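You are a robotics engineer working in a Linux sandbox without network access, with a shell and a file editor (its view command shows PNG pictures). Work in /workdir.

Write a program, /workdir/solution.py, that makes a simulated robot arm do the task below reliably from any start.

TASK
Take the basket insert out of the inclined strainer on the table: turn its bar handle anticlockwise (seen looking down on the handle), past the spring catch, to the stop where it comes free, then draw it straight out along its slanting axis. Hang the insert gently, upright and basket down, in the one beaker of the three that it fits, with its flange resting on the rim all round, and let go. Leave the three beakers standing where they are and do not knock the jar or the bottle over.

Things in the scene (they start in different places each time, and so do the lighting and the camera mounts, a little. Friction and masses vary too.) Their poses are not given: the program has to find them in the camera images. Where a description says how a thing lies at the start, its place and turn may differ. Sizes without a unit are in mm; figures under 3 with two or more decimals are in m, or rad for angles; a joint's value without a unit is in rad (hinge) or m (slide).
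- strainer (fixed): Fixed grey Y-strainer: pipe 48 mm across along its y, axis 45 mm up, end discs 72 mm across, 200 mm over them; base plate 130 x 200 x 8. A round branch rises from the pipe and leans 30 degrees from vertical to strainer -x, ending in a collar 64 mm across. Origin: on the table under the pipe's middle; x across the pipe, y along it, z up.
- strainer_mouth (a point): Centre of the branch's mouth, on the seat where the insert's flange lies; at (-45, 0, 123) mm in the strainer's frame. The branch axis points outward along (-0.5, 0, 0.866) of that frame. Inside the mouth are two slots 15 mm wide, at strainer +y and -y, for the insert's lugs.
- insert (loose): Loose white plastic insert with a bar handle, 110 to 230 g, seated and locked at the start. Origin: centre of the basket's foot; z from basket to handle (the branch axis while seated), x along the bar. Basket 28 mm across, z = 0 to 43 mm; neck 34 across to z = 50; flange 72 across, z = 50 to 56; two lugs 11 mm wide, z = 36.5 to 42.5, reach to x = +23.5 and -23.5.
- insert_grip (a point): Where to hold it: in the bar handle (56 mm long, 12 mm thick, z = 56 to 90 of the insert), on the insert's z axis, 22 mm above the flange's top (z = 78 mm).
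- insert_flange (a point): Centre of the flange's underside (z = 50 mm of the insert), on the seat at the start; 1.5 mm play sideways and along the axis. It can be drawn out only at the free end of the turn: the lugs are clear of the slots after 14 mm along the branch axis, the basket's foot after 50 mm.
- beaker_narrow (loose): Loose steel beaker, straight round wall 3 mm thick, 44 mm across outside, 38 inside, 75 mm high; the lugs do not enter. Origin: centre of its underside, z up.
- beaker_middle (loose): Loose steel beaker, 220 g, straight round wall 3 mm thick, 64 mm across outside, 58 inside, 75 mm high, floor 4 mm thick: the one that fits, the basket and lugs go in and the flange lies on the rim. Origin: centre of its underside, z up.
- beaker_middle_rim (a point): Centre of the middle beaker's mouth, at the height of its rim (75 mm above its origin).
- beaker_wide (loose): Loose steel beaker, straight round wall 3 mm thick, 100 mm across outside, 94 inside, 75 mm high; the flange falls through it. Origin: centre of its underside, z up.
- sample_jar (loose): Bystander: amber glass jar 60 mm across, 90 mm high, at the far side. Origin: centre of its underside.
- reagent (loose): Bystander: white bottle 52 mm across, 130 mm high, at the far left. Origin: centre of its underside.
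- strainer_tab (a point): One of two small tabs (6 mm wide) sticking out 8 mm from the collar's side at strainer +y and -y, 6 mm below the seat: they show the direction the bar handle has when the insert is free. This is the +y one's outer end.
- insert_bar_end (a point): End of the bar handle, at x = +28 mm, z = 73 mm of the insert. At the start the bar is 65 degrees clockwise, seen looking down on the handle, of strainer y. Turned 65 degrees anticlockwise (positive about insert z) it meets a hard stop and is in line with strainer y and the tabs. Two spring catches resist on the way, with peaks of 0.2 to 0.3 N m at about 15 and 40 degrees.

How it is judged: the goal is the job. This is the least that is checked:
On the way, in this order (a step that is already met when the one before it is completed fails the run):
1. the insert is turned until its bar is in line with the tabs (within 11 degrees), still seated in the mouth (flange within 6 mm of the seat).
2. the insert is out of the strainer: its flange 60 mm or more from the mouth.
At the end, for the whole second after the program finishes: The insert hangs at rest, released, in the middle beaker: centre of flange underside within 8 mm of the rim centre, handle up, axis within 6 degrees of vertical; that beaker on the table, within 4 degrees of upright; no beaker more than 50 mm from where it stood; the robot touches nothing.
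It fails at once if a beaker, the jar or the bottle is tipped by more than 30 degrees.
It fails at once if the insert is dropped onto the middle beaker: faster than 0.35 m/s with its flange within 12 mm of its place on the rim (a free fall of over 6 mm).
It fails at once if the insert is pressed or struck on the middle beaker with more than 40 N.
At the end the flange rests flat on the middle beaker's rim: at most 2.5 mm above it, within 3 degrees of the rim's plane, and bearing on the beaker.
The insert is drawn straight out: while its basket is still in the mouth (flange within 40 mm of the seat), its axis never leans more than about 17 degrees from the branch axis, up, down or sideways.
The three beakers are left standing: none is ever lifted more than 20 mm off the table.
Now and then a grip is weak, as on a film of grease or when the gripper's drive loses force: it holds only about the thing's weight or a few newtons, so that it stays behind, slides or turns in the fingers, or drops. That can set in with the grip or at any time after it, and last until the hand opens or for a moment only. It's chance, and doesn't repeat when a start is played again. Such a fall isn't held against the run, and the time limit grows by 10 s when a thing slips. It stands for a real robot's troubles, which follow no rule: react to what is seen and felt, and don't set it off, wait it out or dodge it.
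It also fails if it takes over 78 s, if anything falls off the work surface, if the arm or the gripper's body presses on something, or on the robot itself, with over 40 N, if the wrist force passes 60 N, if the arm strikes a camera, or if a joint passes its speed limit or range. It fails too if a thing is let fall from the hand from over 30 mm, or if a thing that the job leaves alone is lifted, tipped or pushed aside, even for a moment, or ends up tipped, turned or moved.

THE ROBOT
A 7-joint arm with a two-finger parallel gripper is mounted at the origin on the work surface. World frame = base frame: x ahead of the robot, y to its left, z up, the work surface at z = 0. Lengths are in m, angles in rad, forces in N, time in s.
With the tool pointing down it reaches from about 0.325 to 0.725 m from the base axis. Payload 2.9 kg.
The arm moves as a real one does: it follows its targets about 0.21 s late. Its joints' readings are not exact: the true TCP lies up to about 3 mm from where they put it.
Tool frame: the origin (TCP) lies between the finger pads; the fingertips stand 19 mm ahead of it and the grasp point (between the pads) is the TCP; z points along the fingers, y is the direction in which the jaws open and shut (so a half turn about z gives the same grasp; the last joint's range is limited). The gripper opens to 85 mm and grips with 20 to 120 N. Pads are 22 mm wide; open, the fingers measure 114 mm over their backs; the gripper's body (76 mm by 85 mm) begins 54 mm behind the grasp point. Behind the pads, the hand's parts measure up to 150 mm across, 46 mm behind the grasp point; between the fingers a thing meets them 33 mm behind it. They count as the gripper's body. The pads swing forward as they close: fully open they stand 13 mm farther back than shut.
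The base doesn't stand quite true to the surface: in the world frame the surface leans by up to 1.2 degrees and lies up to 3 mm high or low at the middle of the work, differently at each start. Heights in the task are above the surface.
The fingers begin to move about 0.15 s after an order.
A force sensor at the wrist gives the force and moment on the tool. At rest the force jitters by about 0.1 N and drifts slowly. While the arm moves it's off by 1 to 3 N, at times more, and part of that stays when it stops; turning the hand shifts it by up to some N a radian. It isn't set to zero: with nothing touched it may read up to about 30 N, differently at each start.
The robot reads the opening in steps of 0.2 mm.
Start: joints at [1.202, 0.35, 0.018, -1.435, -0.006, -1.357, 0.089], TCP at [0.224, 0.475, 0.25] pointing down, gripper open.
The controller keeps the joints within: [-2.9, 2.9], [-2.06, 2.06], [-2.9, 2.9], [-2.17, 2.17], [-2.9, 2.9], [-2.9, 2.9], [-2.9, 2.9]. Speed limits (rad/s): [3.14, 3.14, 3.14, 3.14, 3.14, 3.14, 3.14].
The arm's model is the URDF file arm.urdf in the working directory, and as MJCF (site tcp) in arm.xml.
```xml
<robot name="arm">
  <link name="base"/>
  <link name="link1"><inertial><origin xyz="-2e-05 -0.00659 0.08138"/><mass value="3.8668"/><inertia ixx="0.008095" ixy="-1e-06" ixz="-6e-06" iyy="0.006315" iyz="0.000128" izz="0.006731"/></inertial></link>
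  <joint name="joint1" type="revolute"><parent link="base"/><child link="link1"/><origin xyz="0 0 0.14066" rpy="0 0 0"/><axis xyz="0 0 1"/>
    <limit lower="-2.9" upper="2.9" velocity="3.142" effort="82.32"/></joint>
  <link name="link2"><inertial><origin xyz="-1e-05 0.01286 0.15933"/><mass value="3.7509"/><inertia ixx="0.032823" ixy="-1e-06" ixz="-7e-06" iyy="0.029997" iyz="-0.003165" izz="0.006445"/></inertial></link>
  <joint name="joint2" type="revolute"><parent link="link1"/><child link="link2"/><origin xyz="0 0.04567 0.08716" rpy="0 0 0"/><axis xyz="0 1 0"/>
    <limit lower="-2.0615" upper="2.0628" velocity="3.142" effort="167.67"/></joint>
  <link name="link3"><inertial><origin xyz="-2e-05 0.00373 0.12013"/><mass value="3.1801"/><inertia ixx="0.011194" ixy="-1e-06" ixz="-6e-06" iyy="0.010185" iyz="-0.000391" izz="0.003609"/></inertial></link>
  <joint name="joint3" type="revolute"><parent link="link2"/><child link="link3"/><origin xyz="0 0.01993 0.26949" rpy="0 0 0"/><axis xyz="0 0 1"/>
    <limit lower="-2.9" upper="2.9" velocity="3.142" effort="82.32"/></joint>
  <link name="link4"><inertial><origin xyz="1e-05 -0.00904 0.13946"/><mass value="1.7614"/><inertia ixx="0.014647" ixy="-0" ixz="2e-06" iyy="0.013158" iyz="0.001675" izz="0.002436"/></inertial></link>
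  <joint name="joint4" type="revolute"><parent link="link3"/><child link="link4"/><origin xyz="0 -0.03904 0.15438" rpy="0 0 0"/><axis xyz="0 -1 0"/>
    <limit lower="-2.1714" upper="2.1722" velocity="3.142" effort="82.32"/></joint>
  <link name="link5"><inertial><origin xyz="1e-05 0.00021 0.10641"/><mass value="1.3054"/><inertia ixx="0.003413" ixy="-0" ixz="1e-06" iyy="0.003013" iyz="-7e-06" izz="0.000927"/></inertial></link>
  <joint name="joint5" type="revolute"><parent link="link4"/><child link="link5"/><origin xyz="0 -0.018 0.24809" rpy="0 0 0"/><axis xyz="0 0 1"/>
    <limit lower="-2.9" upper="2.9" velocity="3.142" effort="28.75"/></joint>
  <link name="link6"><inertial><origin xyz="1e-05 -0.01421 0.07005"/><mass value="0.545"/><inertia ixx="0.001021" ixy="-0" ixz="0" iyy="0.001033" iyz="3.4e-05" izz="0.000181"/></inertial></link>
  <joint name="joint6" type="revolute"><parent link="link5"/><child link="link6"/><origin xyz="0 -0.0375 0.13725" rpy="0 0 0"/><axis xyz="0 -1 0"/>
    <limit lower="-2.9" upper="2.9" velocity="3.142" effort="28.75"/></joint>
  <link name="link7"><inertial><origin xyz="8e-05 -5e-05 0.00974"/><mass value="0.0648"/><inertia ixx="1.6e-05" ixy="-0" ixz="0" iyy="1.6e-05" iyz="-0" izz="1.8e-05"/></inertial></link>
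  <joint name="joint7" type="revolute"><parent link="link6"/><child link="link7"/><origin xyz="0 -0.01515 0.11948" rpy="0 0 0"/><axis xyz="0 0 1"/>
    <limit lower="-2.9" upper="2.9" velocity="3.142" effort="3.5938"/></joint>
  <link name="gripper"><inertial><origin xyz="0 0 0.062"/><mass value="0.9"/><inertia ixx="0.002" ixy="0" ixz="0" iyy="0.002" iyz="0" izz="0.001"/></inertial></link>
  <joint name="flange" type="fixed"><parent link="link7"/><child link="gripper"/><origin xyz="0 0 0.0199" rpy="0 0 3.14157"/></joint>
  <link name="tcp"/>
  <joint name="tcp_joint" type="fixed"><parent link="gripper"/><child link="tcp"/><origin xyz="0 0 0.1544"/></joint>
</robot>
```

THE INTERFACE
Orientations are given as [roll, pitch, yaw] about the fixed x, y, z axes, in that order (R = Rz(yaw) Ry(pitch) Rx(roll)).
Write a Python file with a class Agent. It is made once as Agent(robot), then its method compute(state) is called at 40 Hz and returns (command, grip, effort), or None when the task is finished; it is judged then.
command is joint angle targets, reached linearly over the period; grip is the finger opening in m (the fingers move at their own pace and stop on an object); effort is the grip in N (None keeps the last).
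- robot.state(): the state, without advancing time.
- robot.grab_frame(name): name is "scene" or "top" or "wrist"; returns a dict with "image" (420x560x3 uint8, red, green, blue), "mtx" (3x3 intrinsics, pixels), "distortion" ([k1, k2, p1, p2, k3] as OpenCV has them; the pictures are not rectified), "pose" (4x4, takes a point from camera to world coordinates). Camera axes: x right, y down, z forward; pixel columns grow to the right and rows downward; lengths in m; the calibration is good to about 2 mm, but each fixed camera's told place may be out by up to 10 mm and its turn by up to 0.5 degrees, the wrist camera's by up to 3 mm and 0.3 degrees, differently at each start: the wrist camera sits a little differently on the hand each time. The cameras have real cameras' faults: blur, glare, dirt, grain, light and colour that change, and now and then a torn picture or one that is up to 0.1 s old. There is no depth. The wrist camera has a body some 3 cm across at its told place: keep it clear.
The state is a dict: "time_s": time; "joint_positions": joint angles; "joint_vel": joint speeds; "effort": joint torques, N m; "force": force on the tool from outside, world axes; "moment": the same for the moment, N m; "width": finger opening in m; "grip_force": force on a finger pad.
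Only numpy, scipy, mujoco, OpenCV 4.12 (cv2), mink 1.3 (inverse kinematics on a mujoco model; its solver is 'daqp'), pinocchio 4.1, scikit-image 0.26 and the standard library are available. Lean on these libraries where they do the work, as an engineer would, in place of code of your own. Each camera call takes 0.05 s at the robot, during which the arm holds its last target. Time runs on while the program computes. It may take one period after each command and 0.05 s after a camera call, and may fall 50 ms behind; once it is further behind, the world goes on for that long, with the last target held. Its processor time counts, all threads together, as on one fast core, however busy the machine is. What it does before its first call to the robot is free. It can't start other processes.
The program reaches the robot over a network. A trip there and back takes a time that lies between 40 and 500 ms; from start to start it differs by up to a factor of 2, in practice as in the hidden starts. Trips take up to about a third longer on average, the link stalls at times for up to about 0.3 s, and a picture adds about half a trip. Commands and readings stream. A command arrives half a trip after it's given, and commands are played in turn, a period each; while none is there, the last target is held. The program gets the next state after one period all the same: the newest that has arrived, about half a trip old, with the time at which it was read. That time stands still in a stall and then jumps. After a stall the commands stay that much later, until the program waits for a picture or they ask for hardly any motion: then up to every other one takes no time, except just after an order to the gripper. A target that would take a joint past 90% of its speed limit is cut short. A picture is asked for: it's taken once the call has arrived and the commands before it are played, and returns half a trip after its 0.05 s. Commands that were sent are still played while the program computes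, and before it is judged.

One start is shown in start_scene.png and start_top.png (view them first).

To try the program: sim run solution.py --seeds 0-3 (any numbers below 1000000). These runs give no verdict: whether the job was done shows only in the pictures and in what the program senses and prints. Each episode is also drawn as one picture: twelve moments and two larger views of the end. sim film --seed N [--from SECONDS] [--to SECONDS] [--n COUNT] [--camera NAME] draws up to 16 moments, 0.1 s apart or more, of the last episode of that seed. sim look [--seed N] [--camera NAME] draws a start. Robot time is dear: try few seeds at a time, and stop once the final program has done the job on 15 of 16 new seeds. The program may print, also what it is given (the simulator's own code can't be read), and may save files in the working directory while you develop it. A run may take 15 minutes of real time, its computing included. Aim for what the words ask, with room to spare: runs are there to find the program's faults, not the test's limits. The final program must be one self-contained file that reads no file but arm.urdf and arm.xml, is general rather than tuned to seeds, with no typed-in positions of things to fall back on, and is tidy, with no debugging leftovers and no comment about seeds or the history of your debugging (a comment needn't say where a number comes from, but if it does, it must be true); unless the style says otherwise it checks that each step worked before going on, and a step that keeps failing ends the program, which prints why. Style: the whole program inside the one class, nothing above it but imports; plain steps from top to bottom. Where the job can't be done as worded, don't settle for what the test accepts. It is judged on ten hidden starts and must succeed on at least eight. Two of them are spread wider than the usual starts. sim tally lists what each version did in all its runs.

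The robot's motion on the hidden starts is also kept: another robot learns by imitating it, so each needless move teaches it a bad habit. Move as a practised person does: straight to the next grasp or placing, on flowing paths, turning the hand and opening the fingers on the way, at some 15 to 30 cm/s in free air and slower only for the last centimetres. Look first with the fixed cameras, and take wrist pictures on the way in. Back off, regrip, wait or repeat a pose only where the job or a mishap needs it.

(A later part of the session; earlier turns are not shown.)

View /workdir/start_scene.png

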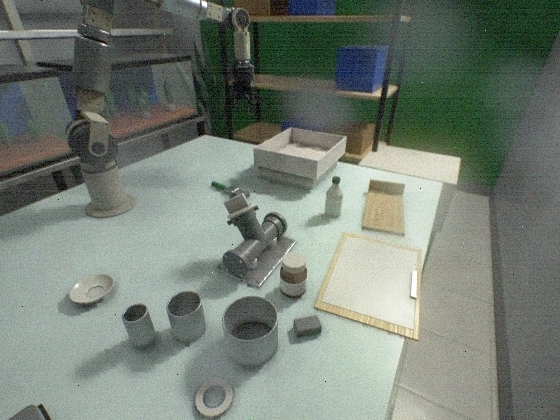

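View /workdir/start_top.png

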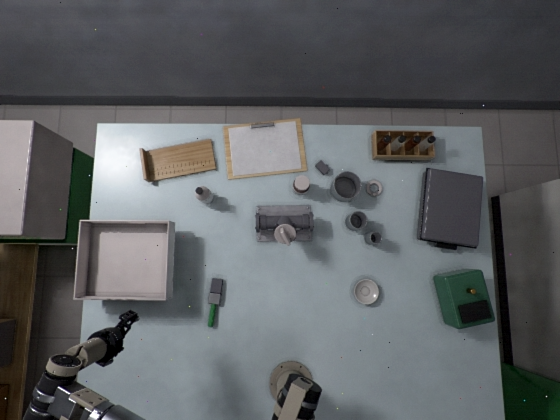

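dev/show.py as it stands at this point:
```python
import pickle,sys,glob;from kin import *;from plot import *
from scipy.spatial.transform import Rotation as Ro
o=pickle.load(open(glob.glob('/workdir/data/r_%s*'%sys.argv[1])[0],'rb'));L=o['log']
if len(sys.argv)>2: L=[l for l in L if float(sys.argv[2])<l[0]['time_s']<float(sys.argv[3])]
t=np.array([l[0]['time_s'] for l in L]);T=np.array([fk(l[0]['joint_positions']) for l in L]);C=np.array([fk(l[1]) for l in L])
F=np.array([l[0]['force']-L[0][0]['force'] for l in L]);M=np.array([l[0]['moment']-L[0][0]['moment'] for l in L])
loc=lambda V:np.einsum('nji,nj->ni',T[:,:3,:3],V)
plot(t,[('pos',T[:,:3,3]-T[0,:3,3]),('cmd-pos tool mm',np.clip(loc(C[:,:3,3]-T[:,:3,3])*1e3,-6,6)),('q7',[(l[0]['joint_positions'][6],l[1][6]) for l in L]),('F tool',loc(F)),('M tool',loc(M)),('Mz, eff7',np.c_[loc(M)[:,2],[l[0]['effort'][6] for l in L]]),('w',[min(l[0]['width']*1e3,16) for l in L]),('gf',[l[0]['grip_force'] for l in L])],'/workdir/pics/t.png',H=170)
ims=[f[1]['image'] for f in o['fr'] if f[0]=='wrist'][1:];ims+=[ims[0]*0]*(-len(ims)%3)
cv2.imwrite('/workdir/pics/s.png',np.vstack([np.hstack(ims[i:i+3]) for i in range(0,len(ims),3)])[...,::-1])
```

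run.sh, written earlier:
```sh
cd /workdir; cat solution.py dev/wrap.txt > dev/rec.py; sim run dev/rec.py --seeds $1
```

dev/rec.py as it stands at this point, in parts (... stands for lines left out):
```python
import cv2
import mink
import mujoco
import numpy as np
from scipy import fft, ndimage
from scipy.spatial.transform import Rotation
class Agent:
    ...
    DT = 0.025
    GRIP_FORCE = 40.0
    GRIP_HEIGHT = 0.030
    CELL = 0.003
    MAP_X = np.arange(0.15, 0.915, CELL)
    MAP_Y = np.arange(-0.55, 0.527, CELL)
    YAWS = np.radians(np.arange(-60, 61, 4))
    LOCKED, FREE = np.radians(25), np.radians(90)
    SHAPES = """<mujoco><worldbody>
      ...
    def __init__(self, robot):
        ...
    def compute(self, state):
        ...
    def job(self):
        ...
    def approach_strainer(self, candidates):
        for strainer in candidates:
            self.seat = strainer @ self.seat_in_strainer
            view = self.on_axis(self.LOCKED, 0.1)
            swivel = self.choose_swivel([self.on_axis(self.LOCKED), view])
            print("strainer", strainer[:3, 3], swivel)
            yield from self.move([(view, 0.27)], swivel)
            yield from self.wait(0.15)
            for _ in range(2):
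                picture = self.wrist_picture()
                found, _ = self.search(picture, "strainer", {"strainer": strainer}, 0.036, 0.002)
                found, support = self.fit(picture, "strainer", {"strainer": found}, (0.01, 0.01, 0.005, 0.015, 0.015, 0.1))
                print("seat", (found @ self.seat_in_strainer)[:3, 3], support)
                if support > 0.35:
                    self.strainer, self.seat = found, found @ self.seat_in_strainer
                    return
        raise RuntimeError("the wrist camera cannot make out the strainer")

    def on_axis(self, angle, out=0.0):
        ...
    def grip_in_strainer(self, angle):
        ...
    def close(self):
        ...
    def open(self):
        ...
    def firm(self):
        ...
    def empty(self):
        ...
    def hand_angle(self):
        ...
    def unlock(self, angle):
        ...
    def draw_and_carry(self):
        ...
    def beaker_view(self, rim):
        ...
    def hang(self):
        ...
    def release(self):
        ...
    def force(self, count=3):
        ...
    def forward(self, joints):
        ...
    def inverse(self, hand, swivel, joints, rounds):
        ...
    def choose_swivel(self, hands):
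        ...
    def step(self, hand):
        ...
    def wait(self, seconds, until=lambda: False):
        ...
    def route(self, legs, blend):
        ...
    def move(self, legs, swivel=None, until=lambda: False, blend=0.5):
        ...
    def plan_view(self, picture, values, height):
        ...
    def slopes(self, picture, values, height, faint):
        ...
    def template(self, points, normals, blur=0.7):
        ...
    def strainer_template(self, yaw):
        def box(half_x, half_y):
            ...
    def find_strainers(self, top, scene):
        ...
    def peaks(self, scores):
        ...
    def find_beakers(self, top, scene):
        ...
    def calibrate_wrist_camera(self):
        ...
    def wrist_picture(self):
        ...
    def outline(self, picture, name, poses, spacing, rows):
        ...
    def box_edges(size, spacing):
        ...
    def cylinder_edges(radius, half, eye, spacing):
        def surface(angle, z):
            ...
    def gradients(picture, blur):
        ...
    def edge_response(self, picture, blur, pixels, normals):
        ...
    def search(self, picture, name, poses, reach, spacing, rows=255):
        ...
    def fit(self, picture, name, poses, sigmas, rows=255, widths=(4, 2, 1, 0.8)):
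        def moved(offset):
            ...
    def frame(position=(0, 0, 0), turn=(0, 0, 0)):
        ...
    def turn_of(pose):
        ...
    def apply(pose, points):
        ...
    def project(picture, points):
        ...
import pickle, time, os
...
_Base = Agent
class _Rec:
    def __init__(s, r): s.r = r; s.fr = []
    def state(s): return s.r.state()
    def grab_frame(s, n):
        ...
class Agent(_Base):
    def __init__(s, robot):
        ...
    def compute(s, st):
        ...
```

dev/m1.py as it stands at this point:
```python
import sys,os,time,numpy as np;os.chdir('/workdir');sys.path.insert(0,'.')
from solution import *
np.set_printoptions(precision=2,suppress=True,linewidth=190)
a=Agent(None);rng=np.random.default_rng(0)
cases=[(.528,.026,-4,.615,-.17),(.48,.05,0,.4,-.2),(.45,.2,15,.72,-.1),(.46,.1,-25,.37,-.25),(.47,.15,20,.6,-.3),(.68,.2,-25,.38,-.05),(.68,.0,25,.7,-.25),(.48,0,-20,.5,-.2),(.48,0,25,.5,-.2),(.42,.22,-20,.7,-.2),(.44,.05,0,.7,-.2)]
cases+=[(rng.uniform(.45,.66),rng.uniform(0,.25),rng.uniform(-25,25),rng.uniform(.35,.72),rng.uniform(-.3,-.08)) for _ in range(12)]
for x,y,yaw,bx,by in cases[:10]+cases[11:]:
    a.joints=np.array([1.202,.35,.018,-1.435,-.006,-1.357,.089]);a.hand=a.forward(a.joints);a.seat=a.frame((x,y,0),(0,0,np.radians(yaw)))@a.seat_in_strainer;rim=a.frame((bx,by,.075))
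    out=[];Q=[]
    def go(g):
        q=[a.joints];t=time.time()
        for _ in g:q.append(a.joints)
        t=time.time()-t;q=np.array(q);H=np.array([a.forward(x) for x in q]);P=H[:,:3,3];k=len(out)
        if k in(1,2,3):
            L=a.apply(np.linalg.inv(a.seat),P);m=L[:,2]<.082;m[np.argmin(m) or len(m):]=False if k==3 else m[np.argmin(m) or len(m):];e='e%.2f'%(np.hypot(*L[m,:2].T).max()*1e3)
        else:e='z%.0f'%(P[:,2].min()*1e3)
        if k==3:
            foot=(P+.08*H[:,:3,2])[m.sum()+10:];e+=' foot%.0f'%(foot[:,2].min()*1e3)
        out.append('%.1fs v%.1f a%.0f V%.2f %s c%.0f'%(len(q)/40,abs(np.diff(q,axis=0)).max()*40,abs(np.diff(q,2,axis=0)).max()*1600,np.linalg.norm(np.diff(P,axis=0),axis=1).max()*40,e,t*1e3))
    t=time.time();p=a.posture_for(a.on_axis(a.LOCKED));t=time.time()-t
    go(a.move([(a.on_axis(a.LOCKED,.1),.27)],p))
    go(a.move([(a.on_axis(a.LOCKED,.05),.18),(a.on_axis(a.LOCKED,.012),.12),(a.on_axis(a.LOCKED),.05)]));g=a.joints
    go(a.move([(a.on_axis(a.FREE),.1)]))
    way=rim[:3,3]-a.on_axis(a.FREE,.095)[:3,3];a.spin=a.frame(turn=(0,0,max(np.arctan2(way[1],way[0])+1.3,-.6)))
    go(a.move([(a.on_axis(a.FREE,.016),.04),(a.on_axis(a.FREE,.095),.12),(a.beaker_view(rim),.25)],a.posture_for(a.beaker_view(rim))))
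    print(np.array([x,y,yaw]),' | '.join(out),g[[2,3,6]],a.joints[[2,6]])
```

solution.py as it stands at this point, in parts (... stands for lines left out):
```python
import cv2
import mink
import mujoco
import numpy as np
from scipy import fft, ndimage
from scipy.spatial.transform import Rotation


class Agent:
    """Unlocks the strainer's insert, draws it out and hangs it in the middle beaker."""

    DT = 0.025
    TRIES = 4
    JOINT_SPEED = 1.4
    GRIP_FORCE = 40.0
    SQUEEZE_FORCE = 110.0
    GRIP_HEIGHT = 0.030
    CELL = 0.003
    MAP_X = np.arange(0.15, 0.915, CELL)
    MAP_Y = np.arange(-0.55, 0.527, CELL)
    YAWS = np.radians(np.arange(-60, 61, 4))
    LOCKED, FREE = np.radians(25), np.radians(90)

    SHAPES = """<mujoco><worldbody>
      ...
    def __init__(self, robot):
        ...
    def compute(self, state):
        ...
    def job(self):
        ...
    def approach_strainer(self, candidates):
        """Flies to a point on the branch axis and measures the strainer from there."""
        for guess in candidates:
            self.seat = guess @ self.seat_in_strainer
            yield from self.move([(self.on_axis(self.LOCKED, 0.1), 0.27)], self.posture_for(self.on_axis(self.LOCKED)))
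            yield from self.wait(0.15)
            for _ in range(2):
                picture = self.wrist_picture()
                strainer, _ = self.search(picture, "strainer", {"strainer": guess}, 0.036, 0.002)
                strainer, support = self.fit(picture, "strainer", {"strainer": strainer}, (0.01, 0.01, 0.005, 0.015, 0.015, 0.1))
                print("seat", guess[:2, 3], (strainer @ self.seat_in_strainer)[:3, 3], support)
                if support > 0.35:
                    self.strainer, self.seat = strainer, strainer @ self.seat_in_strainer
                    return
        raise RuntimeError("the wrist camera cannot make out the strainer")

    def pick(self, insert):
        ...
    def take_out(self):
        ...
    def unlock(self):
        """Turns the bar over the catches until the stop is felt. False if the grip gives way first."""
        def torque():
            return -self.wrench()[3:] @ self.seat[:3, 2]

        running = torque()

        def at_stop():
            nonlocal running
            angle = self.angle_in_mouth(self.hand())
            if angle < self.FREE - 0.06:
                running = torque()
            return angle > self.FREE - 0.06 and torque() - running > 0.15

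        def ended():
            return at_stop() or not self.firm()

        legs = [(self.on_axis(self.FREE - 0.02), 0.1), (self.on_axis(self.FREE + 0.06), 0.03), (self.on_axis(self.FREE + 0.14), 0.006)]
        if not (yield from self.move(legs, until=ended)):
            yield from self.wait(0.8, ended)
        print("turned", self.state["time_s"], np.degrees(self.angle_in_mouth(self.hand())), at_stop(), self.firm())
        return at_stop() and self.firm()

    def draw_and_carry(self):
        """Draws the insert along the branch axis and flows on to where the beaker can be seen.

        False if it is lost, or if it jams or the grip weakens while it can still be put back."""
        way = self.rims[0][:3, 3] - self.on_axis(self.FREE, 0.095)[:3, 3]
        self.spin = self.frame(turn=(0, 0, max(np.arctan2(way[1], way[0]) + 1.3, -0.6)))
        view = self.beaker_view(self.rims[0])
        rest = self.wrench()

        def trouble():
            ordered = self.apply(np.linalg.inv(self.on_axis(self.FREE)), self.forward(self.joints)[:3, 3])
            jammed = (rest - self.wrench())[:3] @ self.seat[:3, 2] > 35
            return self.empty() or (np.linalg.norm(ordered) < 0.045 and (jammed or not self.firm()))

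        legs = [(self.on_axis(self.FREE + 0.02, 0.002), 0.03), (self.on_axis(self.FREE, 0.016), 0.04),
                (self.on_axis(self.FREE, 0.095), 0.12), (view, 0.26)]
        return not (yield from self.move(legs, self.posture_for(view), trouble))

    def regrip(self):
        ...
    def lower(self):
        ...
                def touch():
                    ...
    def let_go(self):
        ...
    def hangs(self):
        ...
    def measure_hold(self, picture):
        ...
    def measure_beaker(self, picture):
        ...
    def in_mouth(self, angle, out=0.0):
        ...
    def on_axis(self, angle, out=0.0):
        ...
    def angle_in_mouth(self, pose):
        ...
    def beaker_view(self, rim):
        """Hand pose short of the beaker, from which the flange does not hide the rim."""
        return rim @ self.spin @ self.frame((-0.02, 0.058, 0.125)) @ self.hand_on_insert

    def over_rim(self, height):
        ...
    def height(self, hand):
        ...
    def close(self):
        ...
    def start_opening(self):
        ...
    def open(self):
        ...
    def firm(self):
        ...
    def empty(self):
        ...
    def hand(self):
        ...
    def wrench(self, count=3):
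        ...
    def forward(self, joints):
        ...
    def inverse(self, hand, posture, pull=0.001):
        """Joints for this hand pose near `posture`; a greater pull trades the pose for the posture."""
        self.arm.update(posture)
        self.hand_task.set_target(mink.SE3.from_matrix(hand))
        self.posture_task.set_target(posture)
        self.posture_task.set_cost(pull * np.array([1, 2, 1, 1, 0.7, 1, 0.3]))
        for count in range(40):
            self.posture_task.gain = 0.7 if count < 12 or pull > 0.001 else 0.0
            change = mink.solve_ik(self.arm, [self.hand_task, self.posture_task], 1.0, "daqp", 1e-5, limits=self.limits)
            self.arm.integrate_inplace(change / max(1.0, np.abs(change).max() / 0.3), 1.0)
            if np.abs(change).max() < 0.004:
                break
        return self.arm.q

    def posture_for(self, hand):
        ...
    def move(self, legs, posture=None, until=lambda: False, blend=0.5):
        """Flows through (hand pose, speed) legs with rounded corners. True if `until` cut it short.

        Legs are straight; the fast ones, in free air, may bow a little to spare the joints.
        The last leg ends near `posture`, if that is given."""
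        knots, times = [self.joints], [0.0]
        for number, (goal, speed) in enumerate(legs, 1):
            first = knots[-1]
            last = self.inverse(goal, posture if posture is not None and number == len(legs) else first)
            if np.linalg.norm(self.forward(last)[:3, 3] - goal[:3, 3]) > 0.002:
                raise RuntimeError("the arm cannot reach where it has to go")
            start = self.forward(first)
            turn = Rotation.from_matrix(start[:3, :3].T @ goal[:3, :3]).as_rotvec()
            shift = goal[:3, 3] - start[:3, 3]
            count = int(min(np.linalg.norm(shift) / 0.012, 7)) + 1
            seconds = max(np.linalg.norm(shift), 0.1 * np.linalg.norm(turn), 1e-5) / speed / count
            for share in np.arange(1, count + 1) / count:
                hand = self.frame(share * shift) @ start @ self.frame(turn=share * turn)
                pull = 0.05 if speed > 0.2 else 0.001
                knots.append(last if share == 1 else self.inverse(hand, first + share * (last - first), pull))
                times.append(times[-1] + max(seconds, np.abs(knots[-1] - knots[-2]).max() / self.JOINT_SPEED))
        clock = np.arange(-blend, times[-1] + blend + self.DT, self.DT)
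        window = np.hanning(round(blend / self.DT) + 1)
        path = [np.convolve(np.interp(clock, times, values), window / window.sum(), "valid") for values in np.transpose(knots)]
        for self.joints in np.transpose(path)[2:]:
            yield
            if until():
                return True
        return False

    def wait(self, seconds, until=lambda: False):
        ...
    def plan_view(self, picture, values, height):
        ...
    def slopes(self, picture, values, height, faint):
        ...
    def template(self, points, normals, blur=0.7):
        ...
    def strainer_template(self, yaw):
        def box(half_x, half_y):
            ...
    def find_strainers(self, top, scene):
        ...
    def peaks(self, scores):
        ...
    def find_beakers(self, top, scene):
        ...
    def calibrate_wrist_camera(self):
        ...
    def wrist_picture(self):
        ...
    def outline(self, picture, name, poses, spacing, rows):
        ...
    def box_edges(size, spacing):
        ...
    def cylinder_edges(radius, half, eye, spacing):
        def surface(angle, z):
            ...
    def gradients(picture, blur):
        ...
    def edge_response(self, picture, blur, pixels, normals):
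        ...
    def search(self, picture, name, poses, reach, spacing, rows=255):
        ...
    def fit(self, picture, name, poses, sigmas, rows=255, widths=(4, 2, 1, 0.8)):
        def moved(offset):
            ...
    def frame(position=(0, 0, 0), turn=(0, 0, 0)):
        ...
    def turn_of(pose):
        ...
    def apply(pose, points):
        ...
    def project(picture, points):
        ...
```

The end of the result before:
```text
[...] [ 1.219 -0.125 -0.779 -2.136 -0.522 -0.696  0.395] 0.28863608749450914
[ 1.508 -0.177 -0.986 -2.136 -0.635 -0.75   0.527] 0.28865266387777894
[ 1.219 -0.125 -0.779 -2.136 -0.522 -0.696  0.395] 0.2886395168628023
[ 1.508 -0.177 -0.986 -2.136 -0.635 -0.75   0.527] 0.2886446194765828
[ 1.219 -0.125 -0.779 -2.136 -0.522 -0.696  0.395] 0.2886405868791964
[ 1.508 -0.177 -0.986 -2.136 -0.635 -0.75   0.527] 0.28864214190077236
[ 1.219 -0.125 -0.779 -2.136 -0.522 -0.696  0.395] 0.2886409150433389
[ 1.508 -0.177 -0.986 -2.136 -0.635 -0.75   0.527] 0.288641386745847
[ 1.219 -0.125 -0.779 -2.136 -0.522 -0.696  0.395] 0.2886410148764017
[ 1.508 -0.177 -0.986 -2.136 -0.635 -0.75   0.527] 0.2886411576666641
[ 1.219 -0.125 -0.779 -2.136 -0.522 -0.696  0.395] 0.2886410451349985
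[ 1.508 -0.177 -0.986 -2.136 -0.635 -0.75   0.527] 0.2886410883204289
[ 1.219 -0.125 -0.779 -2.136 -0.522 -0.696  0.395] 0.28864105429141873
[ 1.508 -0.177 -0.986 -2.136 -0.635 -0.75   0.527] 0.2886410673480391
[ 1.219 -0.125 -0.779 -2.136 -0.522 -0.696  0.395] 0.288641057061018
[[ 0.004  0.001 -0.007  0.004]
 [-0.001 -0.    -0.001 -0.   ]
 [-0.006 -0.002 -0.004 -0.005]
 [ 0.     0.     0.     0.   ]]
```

```bash
cd /workdir; python - <<'E'
s=open('solution.py').read()
a=s.index('        for count in range(40):');b=s.index('    def move(')
s=s[:a]+'''        for count in range(30):
            settling = count >= 10
            self.posture_task.gain = 0.0 if settling else 0.7
            tasks = [self.hand_task, self.posture_task]
            change = mink.solve_ik(self.arm, tasks, 1.0, "daqp", 1e-3 if settling else 1e-5, limits=self.limits)
            self.arm.integrate_inplace(change / max(1.0, np.abs(change).max() / 0.3), 1.0)
            if np.abs(change).max() < 0.004:
                break
        return self.arm.q

    def posture_for(self, *hands):
        """Joints for the last of these hand poses, with the elbow no farther aside than all of them need.

        Close to the base the elbow runs out of range unless it is swung to the left."""
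        bearing = np.arctan2(hands[0][1, 3], hands[0][0, 3])
        roll = (bearing - np.arctan2(hands[0][1, 0], hands[0][0, 0]) + np.pi) % (2 * np.pi) - np.pi
        options = []
        for posture in self.POSTURES:
            joints = np.clip(np.add(posture, (bearing, 0, 0, 0, 0, 0, roll)), -2.8, 2.8)
            room = np.inf
            for hand in hands:
                joints = self.inverse(hand, joints)
                miss = np.linalg.norm(self.forward(joints) - hand)
                room = min(room, (self.arm.model.jnt_range[:, 1] - np.abs(joints)).min() - 10 * miss)
            options.append((room, joints))
            if room > 0.08:
                break
        return max(options, key=lambda option: option[0])[1]

'''+s[b:]
s=s.replace("    JOINT_SPEED = 1.4\n","""    JOINT_SPEED = 1.4
    POSTURES = ((0.3, 0.3, -0.3, -1.8, 0, -1, 0), (0.7, 0.3, -0.7, -1.9, 0, -0.7, 0),
                (1.1, 0.6, -1.3, -2, 0.7, -0.6, -0.7), (1.0, 1.0, -1.6, -2, 1.3, -1, -1.1))
""")
s=s.replace("[:3, 3] - goal[:3, 3]) > 0.002:","[:3, 3] - goal[:3, 3]) > (0.003 if speed < 0.1 else 0.015):")
s=s.replace('''            yield from self.move([(self.on_axis(self.LOCKED, 0.1), 0.27)], self.posture_for(self.on_axis(self.LOCKED)))''','''            view = self.on_axis(self.LOCKED, 0.1)
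            yield from self.move([(view, 0.27)], self.posture_for(self.on_axis(self.FREE), self.on_axis(self.LOCKED, 0.04), view))''')
open('solution.py','w').write(s)
s=open('dev/m1.py').read()
s=s.replace("p=a.posture_for(a.on_axis(a.LOCKED))","p=a.posture_for(a.on_axis(a.FREE),a.on_axis(a.LOCKED,.04),a.on_axis(a.LOCKED,.1));a.seat=a.frame(rng.uniform(-.015,.015,3)*[1,1,.4])@a.seat").replace("cases[:10]+cases[11:]","cases").replace("range(12)","range(int(sys.argv[1]))")
s=s.replace("    go(a.move([(a.on_axis(a.LOCKED,.1)","    try:\n     go(a.move([(a.on_axis(a.LOCKED,.1)").replace("\n    go(","\n     go(").replace("\n    way=","\n     way=").replace("\n    print(np.array([x","\n    except RuntimeError: print('FAIL',x,y,yaw,out);continue\n    print(np.array([x").replace("a.joints[[2,6]]","a.joints[[2,6]],round(t,2)")
open('dev/m1.py','w').write(s)
E
OMP_NUM_THREADS=1 python dev/m1.py 25;OMP_NUM_THREADS=1 python dev/m1.py 400 > /tmp/m.txt; grep FAIL /tmp/m.txt; grep -oE ' e[0-9.]+' /tmp/m.txt | tr -d ' e' | sort -n | tail -8;  grep -oE 'foot[0-9.]+' /tmp/m.txt | sort | head -3;grep -oE ' z[0-9.]+' /tmp/m.txt | sort | head -3
```

```text
[ 0.53  0.03 -4.  ] 2.4s v1.4 a5 V0.27 z232 c5 | 1.4s v0.6 a3 V0.17 e0.16 c3 | 1.6s v0.8 a3 V0.01 e2.80 c2 | 2.8s v1.4 a7 V0.21 e0.12 foot148 c5 [-1.32 -1.98 -0.98] [-0.12 -0.67] 0.01
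[0.48 0.05 0.  ] 2.4s v1.4 a5 V0.27 z233 c4 | 1.4s v0.7 a3 V0.17 e0.14 c3 | 1.6s v0.8 a3 V0.01 e3.41 c1 | 3.1s v1.4 a6 V0.16 e0.13 foot143 c6 [-1.43 -2.1  -1.04] [-0.29 -0.17] 0.01
[ 0.45  0.2  15.  ] 2.0s v1.4 a6 V0.27 z236 c4 | 1.4s v0.6 a3 V0.17 e0.16 c3 | 1.6s v0.8 a3 V0.01 e3.03 c2 | 3.2s v1.4 a7 V0.25 e0.07 foot148 c7 [-1.39 -2.03 -0.93] [ 0.   -0.68] 0.01
[  0.46   0.1  -25.  ] 2.0s v1.4 a6 V0.27 z237 c4 | 1.4s v0.4 a2 V0.17 e0.25 c3 | 1.6s v0.8 a3 V0.01 e2.86 c1 | 3.3s v1.4 a6 V0.26 e0.18 foot143 c7 [-1.45 -1.98 -0.08] [-0.29 -0.18] 0.01
[ 0.47  0.15 20.  ] 2.1s v1.4 a6 V0.27 z234 c4 | 1.4s v0.7 a3 V0.17 e0.12 c3 | 1.6s v0.8 a3 V0.01 e2.52 c1 | 3.2s v1.4 a7 V0.25 e0.02 foot148 c6 [-1.33 -2.03 -1.27] [-0.08 -0.58] 0.01
[  0.68   0.2  -25.  ] 2.1s v0.5 a2 V0.27 z240 c3 | 1.4s v0.3 a1 V0.17 e0.18 c3 | 1.6s v0.9 a4 V0.00 e1.14 c1 | 2.8s v1.0 a4 V0.25 e0.13 foot150 c5 [-0.42 -1.45  0.73] [-0.3  0.7] 0.0
[ 0.68  0.   25.  ] 2.9s v0.8 a3 V0.27 z241 c6 | 1.4s v0.3 a1 V0.17 e0.21 c3 | 1.6s v0.9 a4 V0.00 e0.65 c3 | 2.9s v1.4 a6 V0.15 e0.14 foot150 c8 [-0.25 -1.63 -1.4 ] [ 0.04 -0.51] 0.0
[  0.48   0.   -20.  ] 2.4s v1.4 a5 V0.27 z233 c6 | 1.4s v0.5 a2 V0.17 e0.22 c4 | 1.6s v0.8 a3 V0.01 e3.26 c2 | 2.9s v1.4 a7 V0.23 e0.13 foot147 c10 [-1.47 -2.07 -0.58] [-0.23 -0.51] 0.01
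[ 0.48  0.   25.  ] 2.6s v1.2 a5 V0.27 z233 c6 | 1.4s v1.0 a4 V0.17 e0.68 c7 | 1.6s v1.0 a4 V0.00 e0.38 c3 | 2.8s v1.4 a6 V0.12 e0.42 foot149 c10 [-0.74 -2.02 -1.69] [-0.24 -0.68] 0.01
[  0.42   0.22 -20.  ] 1.4s v1.4 a6 V0.27 z233 c4 | 1.4s v0.6 a2 V0.17 e0.29 c4 | 1.6s v0.9 a3 V0.00 e1.44 c2 | 3.8s v1.2 a5 V0.25 e0.24 foot147 c9 [-0.95 -2.02  1.  ] [ 0.01 -0.6 ] 0.01
[0.44 0.05 0.  ] 2.4s v1.4 a6 V0.27 z231 c7 | 1.4s v0.5 a2 V0.17 e0.29 c6 | 1.6s v1.0 a4 V0.00 e0.16 c2 | 3.3s v1.4 a6 V0.25 e0.22 foot144 c9 [-1.73 -2.13 -1.34] [-0.   -0.86] 0.01
[  0.58   0.07 -22.95] 2.2s v0.5 a2 V0.27 z234 c5 | 1.4s v0.5 a2 V0.17 e0.31 c4 | 1.6s v0.9 a4 V0.00 e1.23 c2 | 2.4s v1.3 a5 V0.25 e0.20 foot149 c7 [-0.57 -1.9   0.58] [-0.31  0.53] 0.0
[ 0.64  0.15 11.47] 2.2s v0.5 a2 V0.27 z241 c5 | 1.4s v0.3 a1 V0.17 e0.34 c5 | 1.6s v0.9 a3 V0.00 e1.52 c2 | 2.7s v1.4 a6 V0.17 e0.20 foot150 c7 [-0.45 -1.76 -0.52] [-0.19  0.15] 0.0
[ 0.62  0.   17.87] 2.7s v0.9 a4 V0.27 z233 c6 | 1.4s v0.3 a1 V0.17 e0.28 c5 | 1.6s v0.9 a4 V0.00 e0.70 c4 | 3.5s v1.4 a6 V0.12 e0.18 foot147 c9 [-0.32 -1.78 -1.27] [-0.3   0.48] 0.01
[0.49 0.22 2.07] 1.6s v1.3 a5 V0.27 z235 c4 | 1.4s v0.9 a4 V0.17 e0.30 c5 | 1.6s v0.8 a3 V0.01 e2.17 c2 | 3.1s v1.4 a6 V0.25 e0.35 foot150 c8 [-0.91 -1.99  0.2 ] [-0.25 -0.18] 0.01
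[0.46 0.03 8.53] 2.5s v1.4 a6 V0.27 z231 c10 | 1.4s v0.5 a2 V0.17 e0.28 c5 | 1.6s v1.0 a4 V0.00 e0.12 c2 | 3.0s v1.4 a6 V0.22 e0.21 foot145 c12 [-1.69 -2.12 -1.63] [-0.17 -0.84] 0.01
[ 0.53  0.25 24.04] 1.7s v0.7 a3 V0.27 z239 c3 | 1.4s v0.7 a3 V0.17 e0.55 c5 | 1.6s v0.9 a3 V0.00 e1.13 c2 | 3.0s v0.8 a4 V0.25 e0.30 foot150 c7 [-0.53 -1.97 -0.39] [-0.13 -0.33] 0.0
[  0.59   0.1  -18.25] 2.1s v0.5 a2 V0.27 z241 c4 | 1.4s v0.4 a2 V0.17 e0.29 c5 | 1.6s v0.9 a4 V0.00 e1.24 c2 | 2.7s v0.9 a4 V0.25 e0.19 foot150 c10 [-0.57 -1.85  0.55] [-0.09 -0.25] 0.0
[ 0.52  0.12 19.47] 2.1s v1.2 a4 V0.27 z233 c7 | 1.4s v1.4 a6 V0.15 e0.39 c6 | 1.6s v0.9 a3 V0.00 e1.74 c2 | 3.0s v1.4 a8 V0.25 e0.60 foot147 c10 [-0.81 -2.01 -0.96] [ 0.01 -0.64] 0.01
[0.57 0.08 4.72] 2.2s v0.6 a2 V0.27 z238 c4 | 1.4s v0.7 a3 V0.17 e0.63 c5 | 1.6s v0.9 a3 V0.00 e1.02 c2 | 2.5s v1.1 a4 V0.25 e0.33 foot150 c8 [-0.56 -2.03 -0.28] [-0.23 -0.1 ] 0.0
[0.64 0.06 6.16] 2.5s v0.6 a2 V0.27 z240 c5 | 1.4s v0.4 a2 V0.17 e0.39 c5 | 1.6s v0.9 a3 V0.00 e1.29 c3 | 3.0s v1.4 a6 V0.15 e0.23 foot150 c7 [-0.45 -1.84 -0.62] [-0.3   0.53] 0.0
[ 0.62  0.06 18.82] 2.5s v0.9 a4 V0.27 z232 c3 | 1.4s v0.4 a2 V0.17 e0.33 c3 | 1.6s v0.9 a4 V0.00 e0.83 c1 | 3.2s v1.4 a6 V0.21 e0.20 foot147 c5 [-0.35 -1.84 -1.1 ] [-0.28  0.25] 0.0
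[ 0.48  0.11 14.82] 2.2s v1.4 a5 V0.27 z231 c4 | 1.4s v0.7 a3 V0.17 e0.11 c4 | 1.6s v0.8 a3 V0.01 e2.69 c2 | 3.1s v1.4 a6 V0.25 e0.07 foot146 c7 [-1.32 -2.05 -1.28] [-0.24 -0.35] 0.01
[  0.53   0.05 -20.46] 2.1s v0.9 a4 V0.27 z230 c3 | 1.4s v0.7 a3 V0.17 e0.31 c3 | 1.6s v0.8 a3 V0.01 e2.19 c1 | 2.7s v1.4 a8 V0.25 e0.31 foot144 c6 [-0.89 -1.97  0.28] [-0.15 -0.37] 0.01
[ 0.59  0.05 22.11] 2.5s v1.0 a4 V0.27 z237 c4 | 1.4s v0.4 a2 V0.17 e0.33 c3 | 1.6s v0.9 a4 V0.00 e0.58 c1 | 3.0s v1.4 a6 V0.20 e0.21 foot150 c5 [-0.34 -1.87 -1.19] [-0.2  -0.08] 0.0
[ 0.58  0.23 -2.98] 1.8s v0.6 a3 V0.27 z238 c3 | 1.4s v0.4 a2 V0.17 e0.32 c3 | 1.6s v0.9 a3 V0.00 e1.41 c2 | 3.2s v1.0 a4 V0.25 e0.20 foot150 c6 [-0.58 -1.85  0.39] [ 0.02 -0.37] 0.0
[ 0.54  0.16 24.75] 2.1s v0.7 a3 V0.27 z237 c3 | 1.4s v0.6 a3 V0.17 e0.55 c4 | 1.6s v0.9 a4 V0.00 e0.52 c2 | 3.0s v1.2 a5 V0.25 e0.34 foot150 c6 [-0.46 -2.03 -0.86] [ 0.01 -0.6 ] 0.0
[0.61 0.12 1.47] 2.2s v0.5 a2 V0.27 z236 c3 | 1.4s v0.4 a2 V0.17 e0.38 c3 | 1.6s v0.8 a3 V0.00 e1.68 c2 | 2.7s v0.9 a4 V0.25 e0.23 foot150 c5 [-0.53 -1.84 -0.24] [-0.06 -0.3 ] 0.0
[ 0.6   0.18 21.6 ] 2.2s v0.8 a3 V0.27 z234 c3 | 1.4s v0.4 a2 V0.17 e0.35 c3 | 1.6s v0.9 a4 V0.00 e1.18 c1 | 3.1s v1.4 a6 V0.21 e0.21 foot149 c5 [-0.39 -1.82 -0.83] [-0.29  0.47] 0.0
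[  0.64   0.24 -24.26] 1.9s v0.7 a3 V0.27 z231 c4 | 1.4s v0.3 a1 V0.17 e0.19 c5 | 1.6s v0.9 a4 V0.00 e1.10 c2 | 2.9s v0.7 a3 V0.25 e0.14 foot145 c8 [-0.44 -1.53  0.86] [-0.04 -0.06] 0.0
[ 0.65  0.04 23.63] 2.6s v0.9 a3 V0.27 z235 c6 | 1.4s v0.3 a1 V0.17 e0.25 c5 | 1.6s v0.9 a4 V0.00 e0.74 c2 | 2.8s v1.4 a6 V0.12 e0.16 foot150 c9 [-0.29 -1.73 -1.27] [-0.05 -0.61] 0.0
[ 0.55  0.06 15.09] 2.4s v0.8 a3 V0.27 z240 c5 | 1.4s v0.6 a2 V0.17 e0.50 c4 | 1.6s v0.9 a4 V0.00 e0.57 c1 | 2.8s v1.3 a5 V0.25 e0.31 foot150 c6 [-0.44 -1.99 -0.87] [ 0.01 -0.65] 0.0
[ 0.56  0.11 21.55] 2.3s v0.9 a4 V0.27 z230 c4 | 1.4s v0.6 a3 V0.17 e0.50 c3 | 1.6s v0.9 a4 V0.00 e0.60 c1 | 3.2s v1.4 a6 V0.14 e0.32 foot145 c6 [-0.45 -1.99 -1.06] [-0.3   0.48] 0.0
[ 0.58  0.01 10.96] 2.5s v0.8 a4 V0.27 z235 c4 | 1.4s v0.5 a2 V0.17 e0.42 c3 | 1.6s v0.9 a4 V0.00 e0.74 c1 | 3.2s v1.4 a6 V0.12 e0.26 foot150 c5 [-0.41 -1.92 -0.97] [-0.31  0.5 ] 0.0
[  0.56   0.23 -21.7 ] 1.6s v0.9 a4 V0.27 z233 c2 | 1.4s v0.4 a2 V0.17 e0.23 c3 | 1.6s v0.9 a4 V0.00 e0.94 c2 | 3.7s v0.8 a3 V0.25 e0.17 foot148 c8 [-0.5  -1.78  0.97] [ 0.01 -0.37] 0.0
[ 0.52  0.11 23.3 ] 2.2s v0.9 a4 V0.27 z236 c3 | 1.4s v0.6 a3 V0.17 e0.54 c4 | 1.6s v0.9 a4 V0.00 e0.35 c1 | 2.6s v1.3 a5 V0.25 e0.35 foot150 c6 [-0.45 -2.05 -1.02] [-0.16 -0.44] 0.0
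FAIL 0.44 0.05 0 ['2.5s v1.4 a6 V0.27 z230 c5']
3.19
3.20
3.21
3.22
3.30
3.37
3.40
3.41
foot126
foot130
foot131
 z219
 z226
 z228
```

```bash
cd /workdir; python - <<'E'
s=open('solution.py').read()
s=s.replace("count = int(min(np.linalg.norm(shift) / 0.012, 7)) + 1\n            seconds = max(np.linalg.norm(shift), 0.1 * np.linalg.norm(turn), 1e-5) / speed / count","length = max(np.linalg.norm(shift), 0.08 * np.linalg.norm(turn), 1e-5)\n            count = min(int(length / 0.012) + 1, 8)")
s=s.replace("max(seconds, np.abs","max(length / count / speed, np.abs").replace("0.7, 1, 0.3])","0.7, 1, 0.05])").replace("pull = 0.05 if","pull = 0.03 if")
s=s.replace("(self.on_axis(self.FREE - 0.02), 0.1), (self.on_axis(self.FREE + 0.06), 0.03), (self.on_axis(self.FREE + 0.14), 0.006)","(self.on_axis(self.FREE - 0.02), 0.08), (self.on_axis(self.FREE + 0.06), 0.025), (self.on_axis(self.FREE + 0.14), 0.005)")
open('solution.py','w').write(s)
s=open('dev/m1.py').read()
s=s.replace("e+=' foot%.0f'%(foot[:,2].min()*1e3)","fl=a.apply(np.linalg.inv(a.seat),foot);e+=' foot%.0f clr%.0f'%(foot[:,2].min()*1e3,1e3*np.maximum(np.hypot(*fl[:,:2].T)-.056,fl[:,2]-.007).min())")
open('dev/m1.py','w').write(s)
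E
OMP_NUM_THREADS=1 python dev/m1.py 300 > /tmp/m.txt; head -5 /tmp/m.txt; grep FAIL /tmp/m.txt; grep -oE ' e[0-9.]+' /tmp/m.txt | tr -d ' e' | sort -n | tail -4;  grep -oE 'foot[0-9.]+' /tmp/m.txt | sort | head -3;grep -oE 'clr[-0-9.]+' /tmp/m.txt | tr -d clr| sort -n | head -3;grep -oE ' z[0-9.]+' /tmp/m.txt | sort | head -3; grep -oE ' a[0-9.]+' /tmp/m.txt | tr -d ' a' | sort -n | tail -2
```

```text
[ 0.53  0.03 -4.  ] 2.4s v1.4 a5 V0.27 z230 c9 | 1.4s v0.6 a3 V0.17 e0.14 c7 | 1.4s v1.1 a4 V0.00 e0.14 c6 | 2.8s v1.4 a8 V0.20 e0.09 foot146 clr10 c10 [-1.31 -2.   -0.99] [-0.13 -0.7 ] 0.02
[0.48 0.05 0.  ] 2.4s v1.4 a5 V0.27 z232 c9 | 1.4s v0.7 a3 V0.17 e0.14 c7 | 1.4s v1.1 a4 V0.00 e0.10 c5 | 3.2s v1.4 a6 V0.15 e0.13 foot145 clr27 c14 [-1.43 -2.11 -1.05] [-0.29 -0.18] 0.01
[ 0.45  0.2  15.  ] 2.0s v1.4 a6 V0.27 z233 c8 | 1.4s v0.6 a3 V0.17 e0.12 c6 | 1.4s v1.0 a4 V0.00 e0.15 c5 | 3.2s v1.4 a8 V0.25 e0.02 foot148 clr15 c12 [-1.36 -2.04 -0.98] [ 0.   -0.72] 0.01
[  0.46   0.1  -25.  ] 2.0s v1.4 a6 V0.27 z237 c6 | 1.4s v0.4 a2 V0.17 e0.25 c4 | 1.4s v1.0 a4 V0.00 e0.13 c5 | 3.5s v1.4 a6 V0.25 e0.18 foot147 clr21 c16 [-1.43 -1.96 -0.04] [-0.29 -0.17] 0.01
[ 0.47  0.15 20.  ] 2.1s v1.4 a6 V0.27 z236 c7 | 1.4s v0.7 a3 V0.17 e0.12 c7 | 1.4s v1.1 a4 V0.00 e0.12 c6 | 3.3s v1.4 a7 V0.25 e0.05 foot149 clr27 c12 [-1.36 -2.04 -1.25] [-0.08 -0.6 ] 0.01
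FAIL 0.4535011466116705 0.041244027893780066 1.9915464909284353 ['2.5s v1.4 a6 V0.27 z228 c9']
0.67
0.67
0.70
1.06
foot118
foot128
foot130
3
4
5
 z214
 z222
 z224
11
11
```

```bash
cd /workdir; sed -i 's/self.FREE, 0.095/self.FREE, 0.105/g; s/(-0.02, 0.058, 0.125)/(-0.02, 0.056, 0.135)/' solution.py; sed -i 's/FREE,.095/FREE,.105/g' dev/m1.py; OMP_NUM_THREADS=1 python dev/m1.py 200 > /tmp/m.txt;grep -c FAIL /tmp/m.txt; grep -oE 'clr[-0-9.]+' /tmp/m.txt | tr -d clr| sort -n | head -3; bash dev/run.sh 6; bash dev/run.sh 10-15
```

```text
0
10
10
14
seed 6: ran (18.98 s, 0.55 s of it while the program computed)
  peaks (forces smoothed over 0.04 s; joint_speed as a share of its limit): {'wrist_N': 16.74, 'joint_speed': 0.44}
  printed:
    pads [ 0.0004  0.0003 -0.0013] 0.66
    seat [0.528 0.026] [0.4815 0.0279 0.1262] 0.4708588957055215
    turned 8.425 92.98937301015955 True True
    held [-0.0008 -0.0002  0.0295] -0.05821315878874915 0.5533980582524272
    rim [ 0.615  -0.172   0.0769] [ 0.6152 -0.168   0.0765] 0.7916666666666666
    touch True 15.1833 4.785508316567863e-05
    end [ 0.0014  0.0001 -0.0011] 0.6564885496183206
    Done: the insert hangs in the middle beaker.
    /workdir/data/r_-3.63_9.28.pkl [(0.0, 0.61), (3.8, 0.12), (11.7, 0.13), (17.1, 0.05)]
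seed 6 drawn, picture: /workdir/pics/film_22_6.png
1 run
seed 10: ran (19.05 s, 0.59 s of it while the program computed)
  peaks (forces smoothed over 0.04 s; joint_speed as a share of its limit): {'wrist_N': 31.18, 'joint_speed': 0.45}
  printed:
    pads [-0.0004 -0.0015 -0.0002] 0.6862745098039216
    seat [0.462 0.242] [0.4141 0.2329 0.1249] 0.5577812018489985
    turned 8.1833 92.42977999277596 True True
    held [ 0.0006 -0.0011  0.0295] -0.06887370502936155 0.58
    rim [ 0.507  -0.076   0.0764] [ 0.5042 -0.0793  0.0746] 0.7123287671232876
    touch True 15.1917 -0.0002966743448977044
    end [ 0.0009 -0.0005 -0.0019] 0.732824427480916
    Done: the insert hangs in the middle beaker.
    /workdir/data/r_2.35_12.09.pkl [(0.0, 0.74), (3.3, 0.16), (11.5, 0.11), (17.2, 0.04)]
seed 11: ran (18.2 s, 0.51 s of it while the program computed)
  peaks (forces smoothed over 0.04 s; joint_speed as a share of its limit): {'wrist_N': 27.93, 'joint_speed': 0.36}
  printed:
    pads [-0.0009  0.0007  0.0015] 0.6470588235294118
    seat [0.582 0.092] [0.5433 0.1053 0.118 ] 0.579100145137881
    turned 7.8667 92.54037724220079 True True
    held [ 0.0002 -0.0005  0.03  ] -0.09383893736620297 0.5841584158415841
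    rim [ 0.543  -0.277   0.0792] [ 0.5555 -0.2944  0.0744] 0.7755102040816326
    touch True 14.6417 -0.00029466834644670953
    end [-0.0004 -0.0005 -0.0039] 0.6212121212121212
    Done: the insert hangs in the middle beaker.
    /workdir/data/r_-5.45_3.49.pkl [(0.0, 0.69), (3.4, 0.16), (11.2, 0.11), (16.5, 0.04)]
seed 12: ran (18.56 s, 0.45 s of it while the program computed)
  peaks (forces smoothed over 0.04 s; joint_speed as a share of its limit): {'wrist_N': 14.6, 'joint_speed': 0.64}
  printed:
    pads [ 0.0021 -0.0007 -0.0013] 0.5471698113207547
    seat [0.465 0.131] [0.4154 0.1354 0.1196] 0.529874213836478
    turned 8.0417 92.42003643396318 True True
    held [0.0006 0.0002 0.0276] -0.07913803373327577 0.4423076923076923
    rim [ 0.609  -0.16    0.0769] [ 0.6033 -0.1682  0.0781] 0.7482993197278912
    touch True 14.8667 0.0006361047264934888
    end [-0.0006  0.0005 -0.0038] 0.7591240875912408
    Done: the insert hangs in the middle beaker.
    /workdir/data/r_2.88_9.07.pkl [(0.0, 0.57), (3.5, 0.18), (11.5, 0.12), (16.7, 0.04)]
seed 13: ran (18.35 s, 0.56 s of it while the program computed)
  peaks (forces smoothed over 0.04 s; joint_speed as a share of its limit): {'wrist_N': 29.42, 'joint_speed': 0.44}
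  printed:
    pads [ 0.0015  0.0014 -0.0009] 0.6153846153846154
    seat [0.522 0.176] [0.4669 0.1678 0.1229] 0.6056105610561056
    turned 7.725 92.99724347502054 True True
    held [ 0.0004 -0.0003  0.028 ] -0.02249346143286499 0.6464646464646465
    rim [ 0.519 -0.172  0.077] [ 0.5125 -0.1925  0.0753] 0.8040540540540541
    touch True 14.6333 -0.0003423712804682226
    end [ 0.0003 -0.0002 -0.0056] 0.7368421052631579
    Done: the insert hangs in the middle beaker.
    /workdir/data/r_-1.78_15.90.pkl [(0.0, 0.74), (3.2, 0.15), (11.1, 0.11), (16.6, 0.04)]
seed 14: ran (17.51 s, 0.52 s of it while the program computed)
  peaks (forces smoothed over 0.04 s; joint_speed as a share of its limit): {'wrist_N': 28.79, 'joint_speed': 0.33}
  printed:
    pads [ 0.0004  0.001  -0.0012] 0.5588235294117647
    seat [0.528 0.263] [0.4824 0.2493 0.1163] 0.6064
    turned 7.45 92.6316014059486 True True
    held [-0.0005 -0.0006  0.0274] -0.0789737425706735 0.5858585858585859
    rim [ 0.573  -0.169   0.0761] [ 0.5692 -0.1781  0.074 ] 0.7210884353741497
    touch True 14.0417 0.0019461765026098053
    end [-0.0002  0.0004 -0.0021] 0.7307692307692307
    Done: the insert hangs in the middle beaker.
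    /workdir/data/r_4.50_3.43.pkl [(0.0, 0.66), (2.9, 0.12), (10.9, 0.13), (15.8, 0.04)]
seed 15: ran (19.42 s, 0.5 s of it while the program computed)
  peaks (forces smoothed over 0.04 s; joint_speed as a share of its limit): {'wrist_N': 32.76, 'joint_speed': 0.38}
  printed:
    pads [ 0.002  -0.0028 -0.0016] 0.6346153846153846
    seat [0.57  0.155] [0.5232 0.1579 0.1181] 0.5871271585557299
    turned 8.6583 92.918312568735 True True
    held [-0.0002 -0.0005  0.0282] -0.0802134576006201 0.5961538461538461
    rim [ 0.372  -0.193   0.0681] [ 0.3654 -0.2124  0.0679] 0.8163265306122449
    touch True 15.6333 -0.0004334640943422785
    end [ 0.0004 -0.0006 -0.0024] 0.6884057971014492
    Done: the insert hangs in the middle beaker.
    /workdir/data/r_-1.58_-1.42.pkl [(0.0, 0.73), (3.6, 0.15), (11.9, 0.1), (17.6, 0.04)]
seed 10 drawn, picture: /workdir/pics/film_28_10.png
seed 11 drawn, picture: /workdir/pics/film_28_11.png
seed 12 drawn, picture: /workdir/pics/film_28_12.png
seed 13 drawn, picture: /workdir/pics/film_28_13.png
seed 14 drawn, picture: /workdir/pics/film_28_14.png
seed 15 drawn, picture: /workdir/pics/film_28_15.png
6 run
```

```bash
cd /workdir/dev; python show.py -1.58 5 20
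```

View /workdir/pics/t.png

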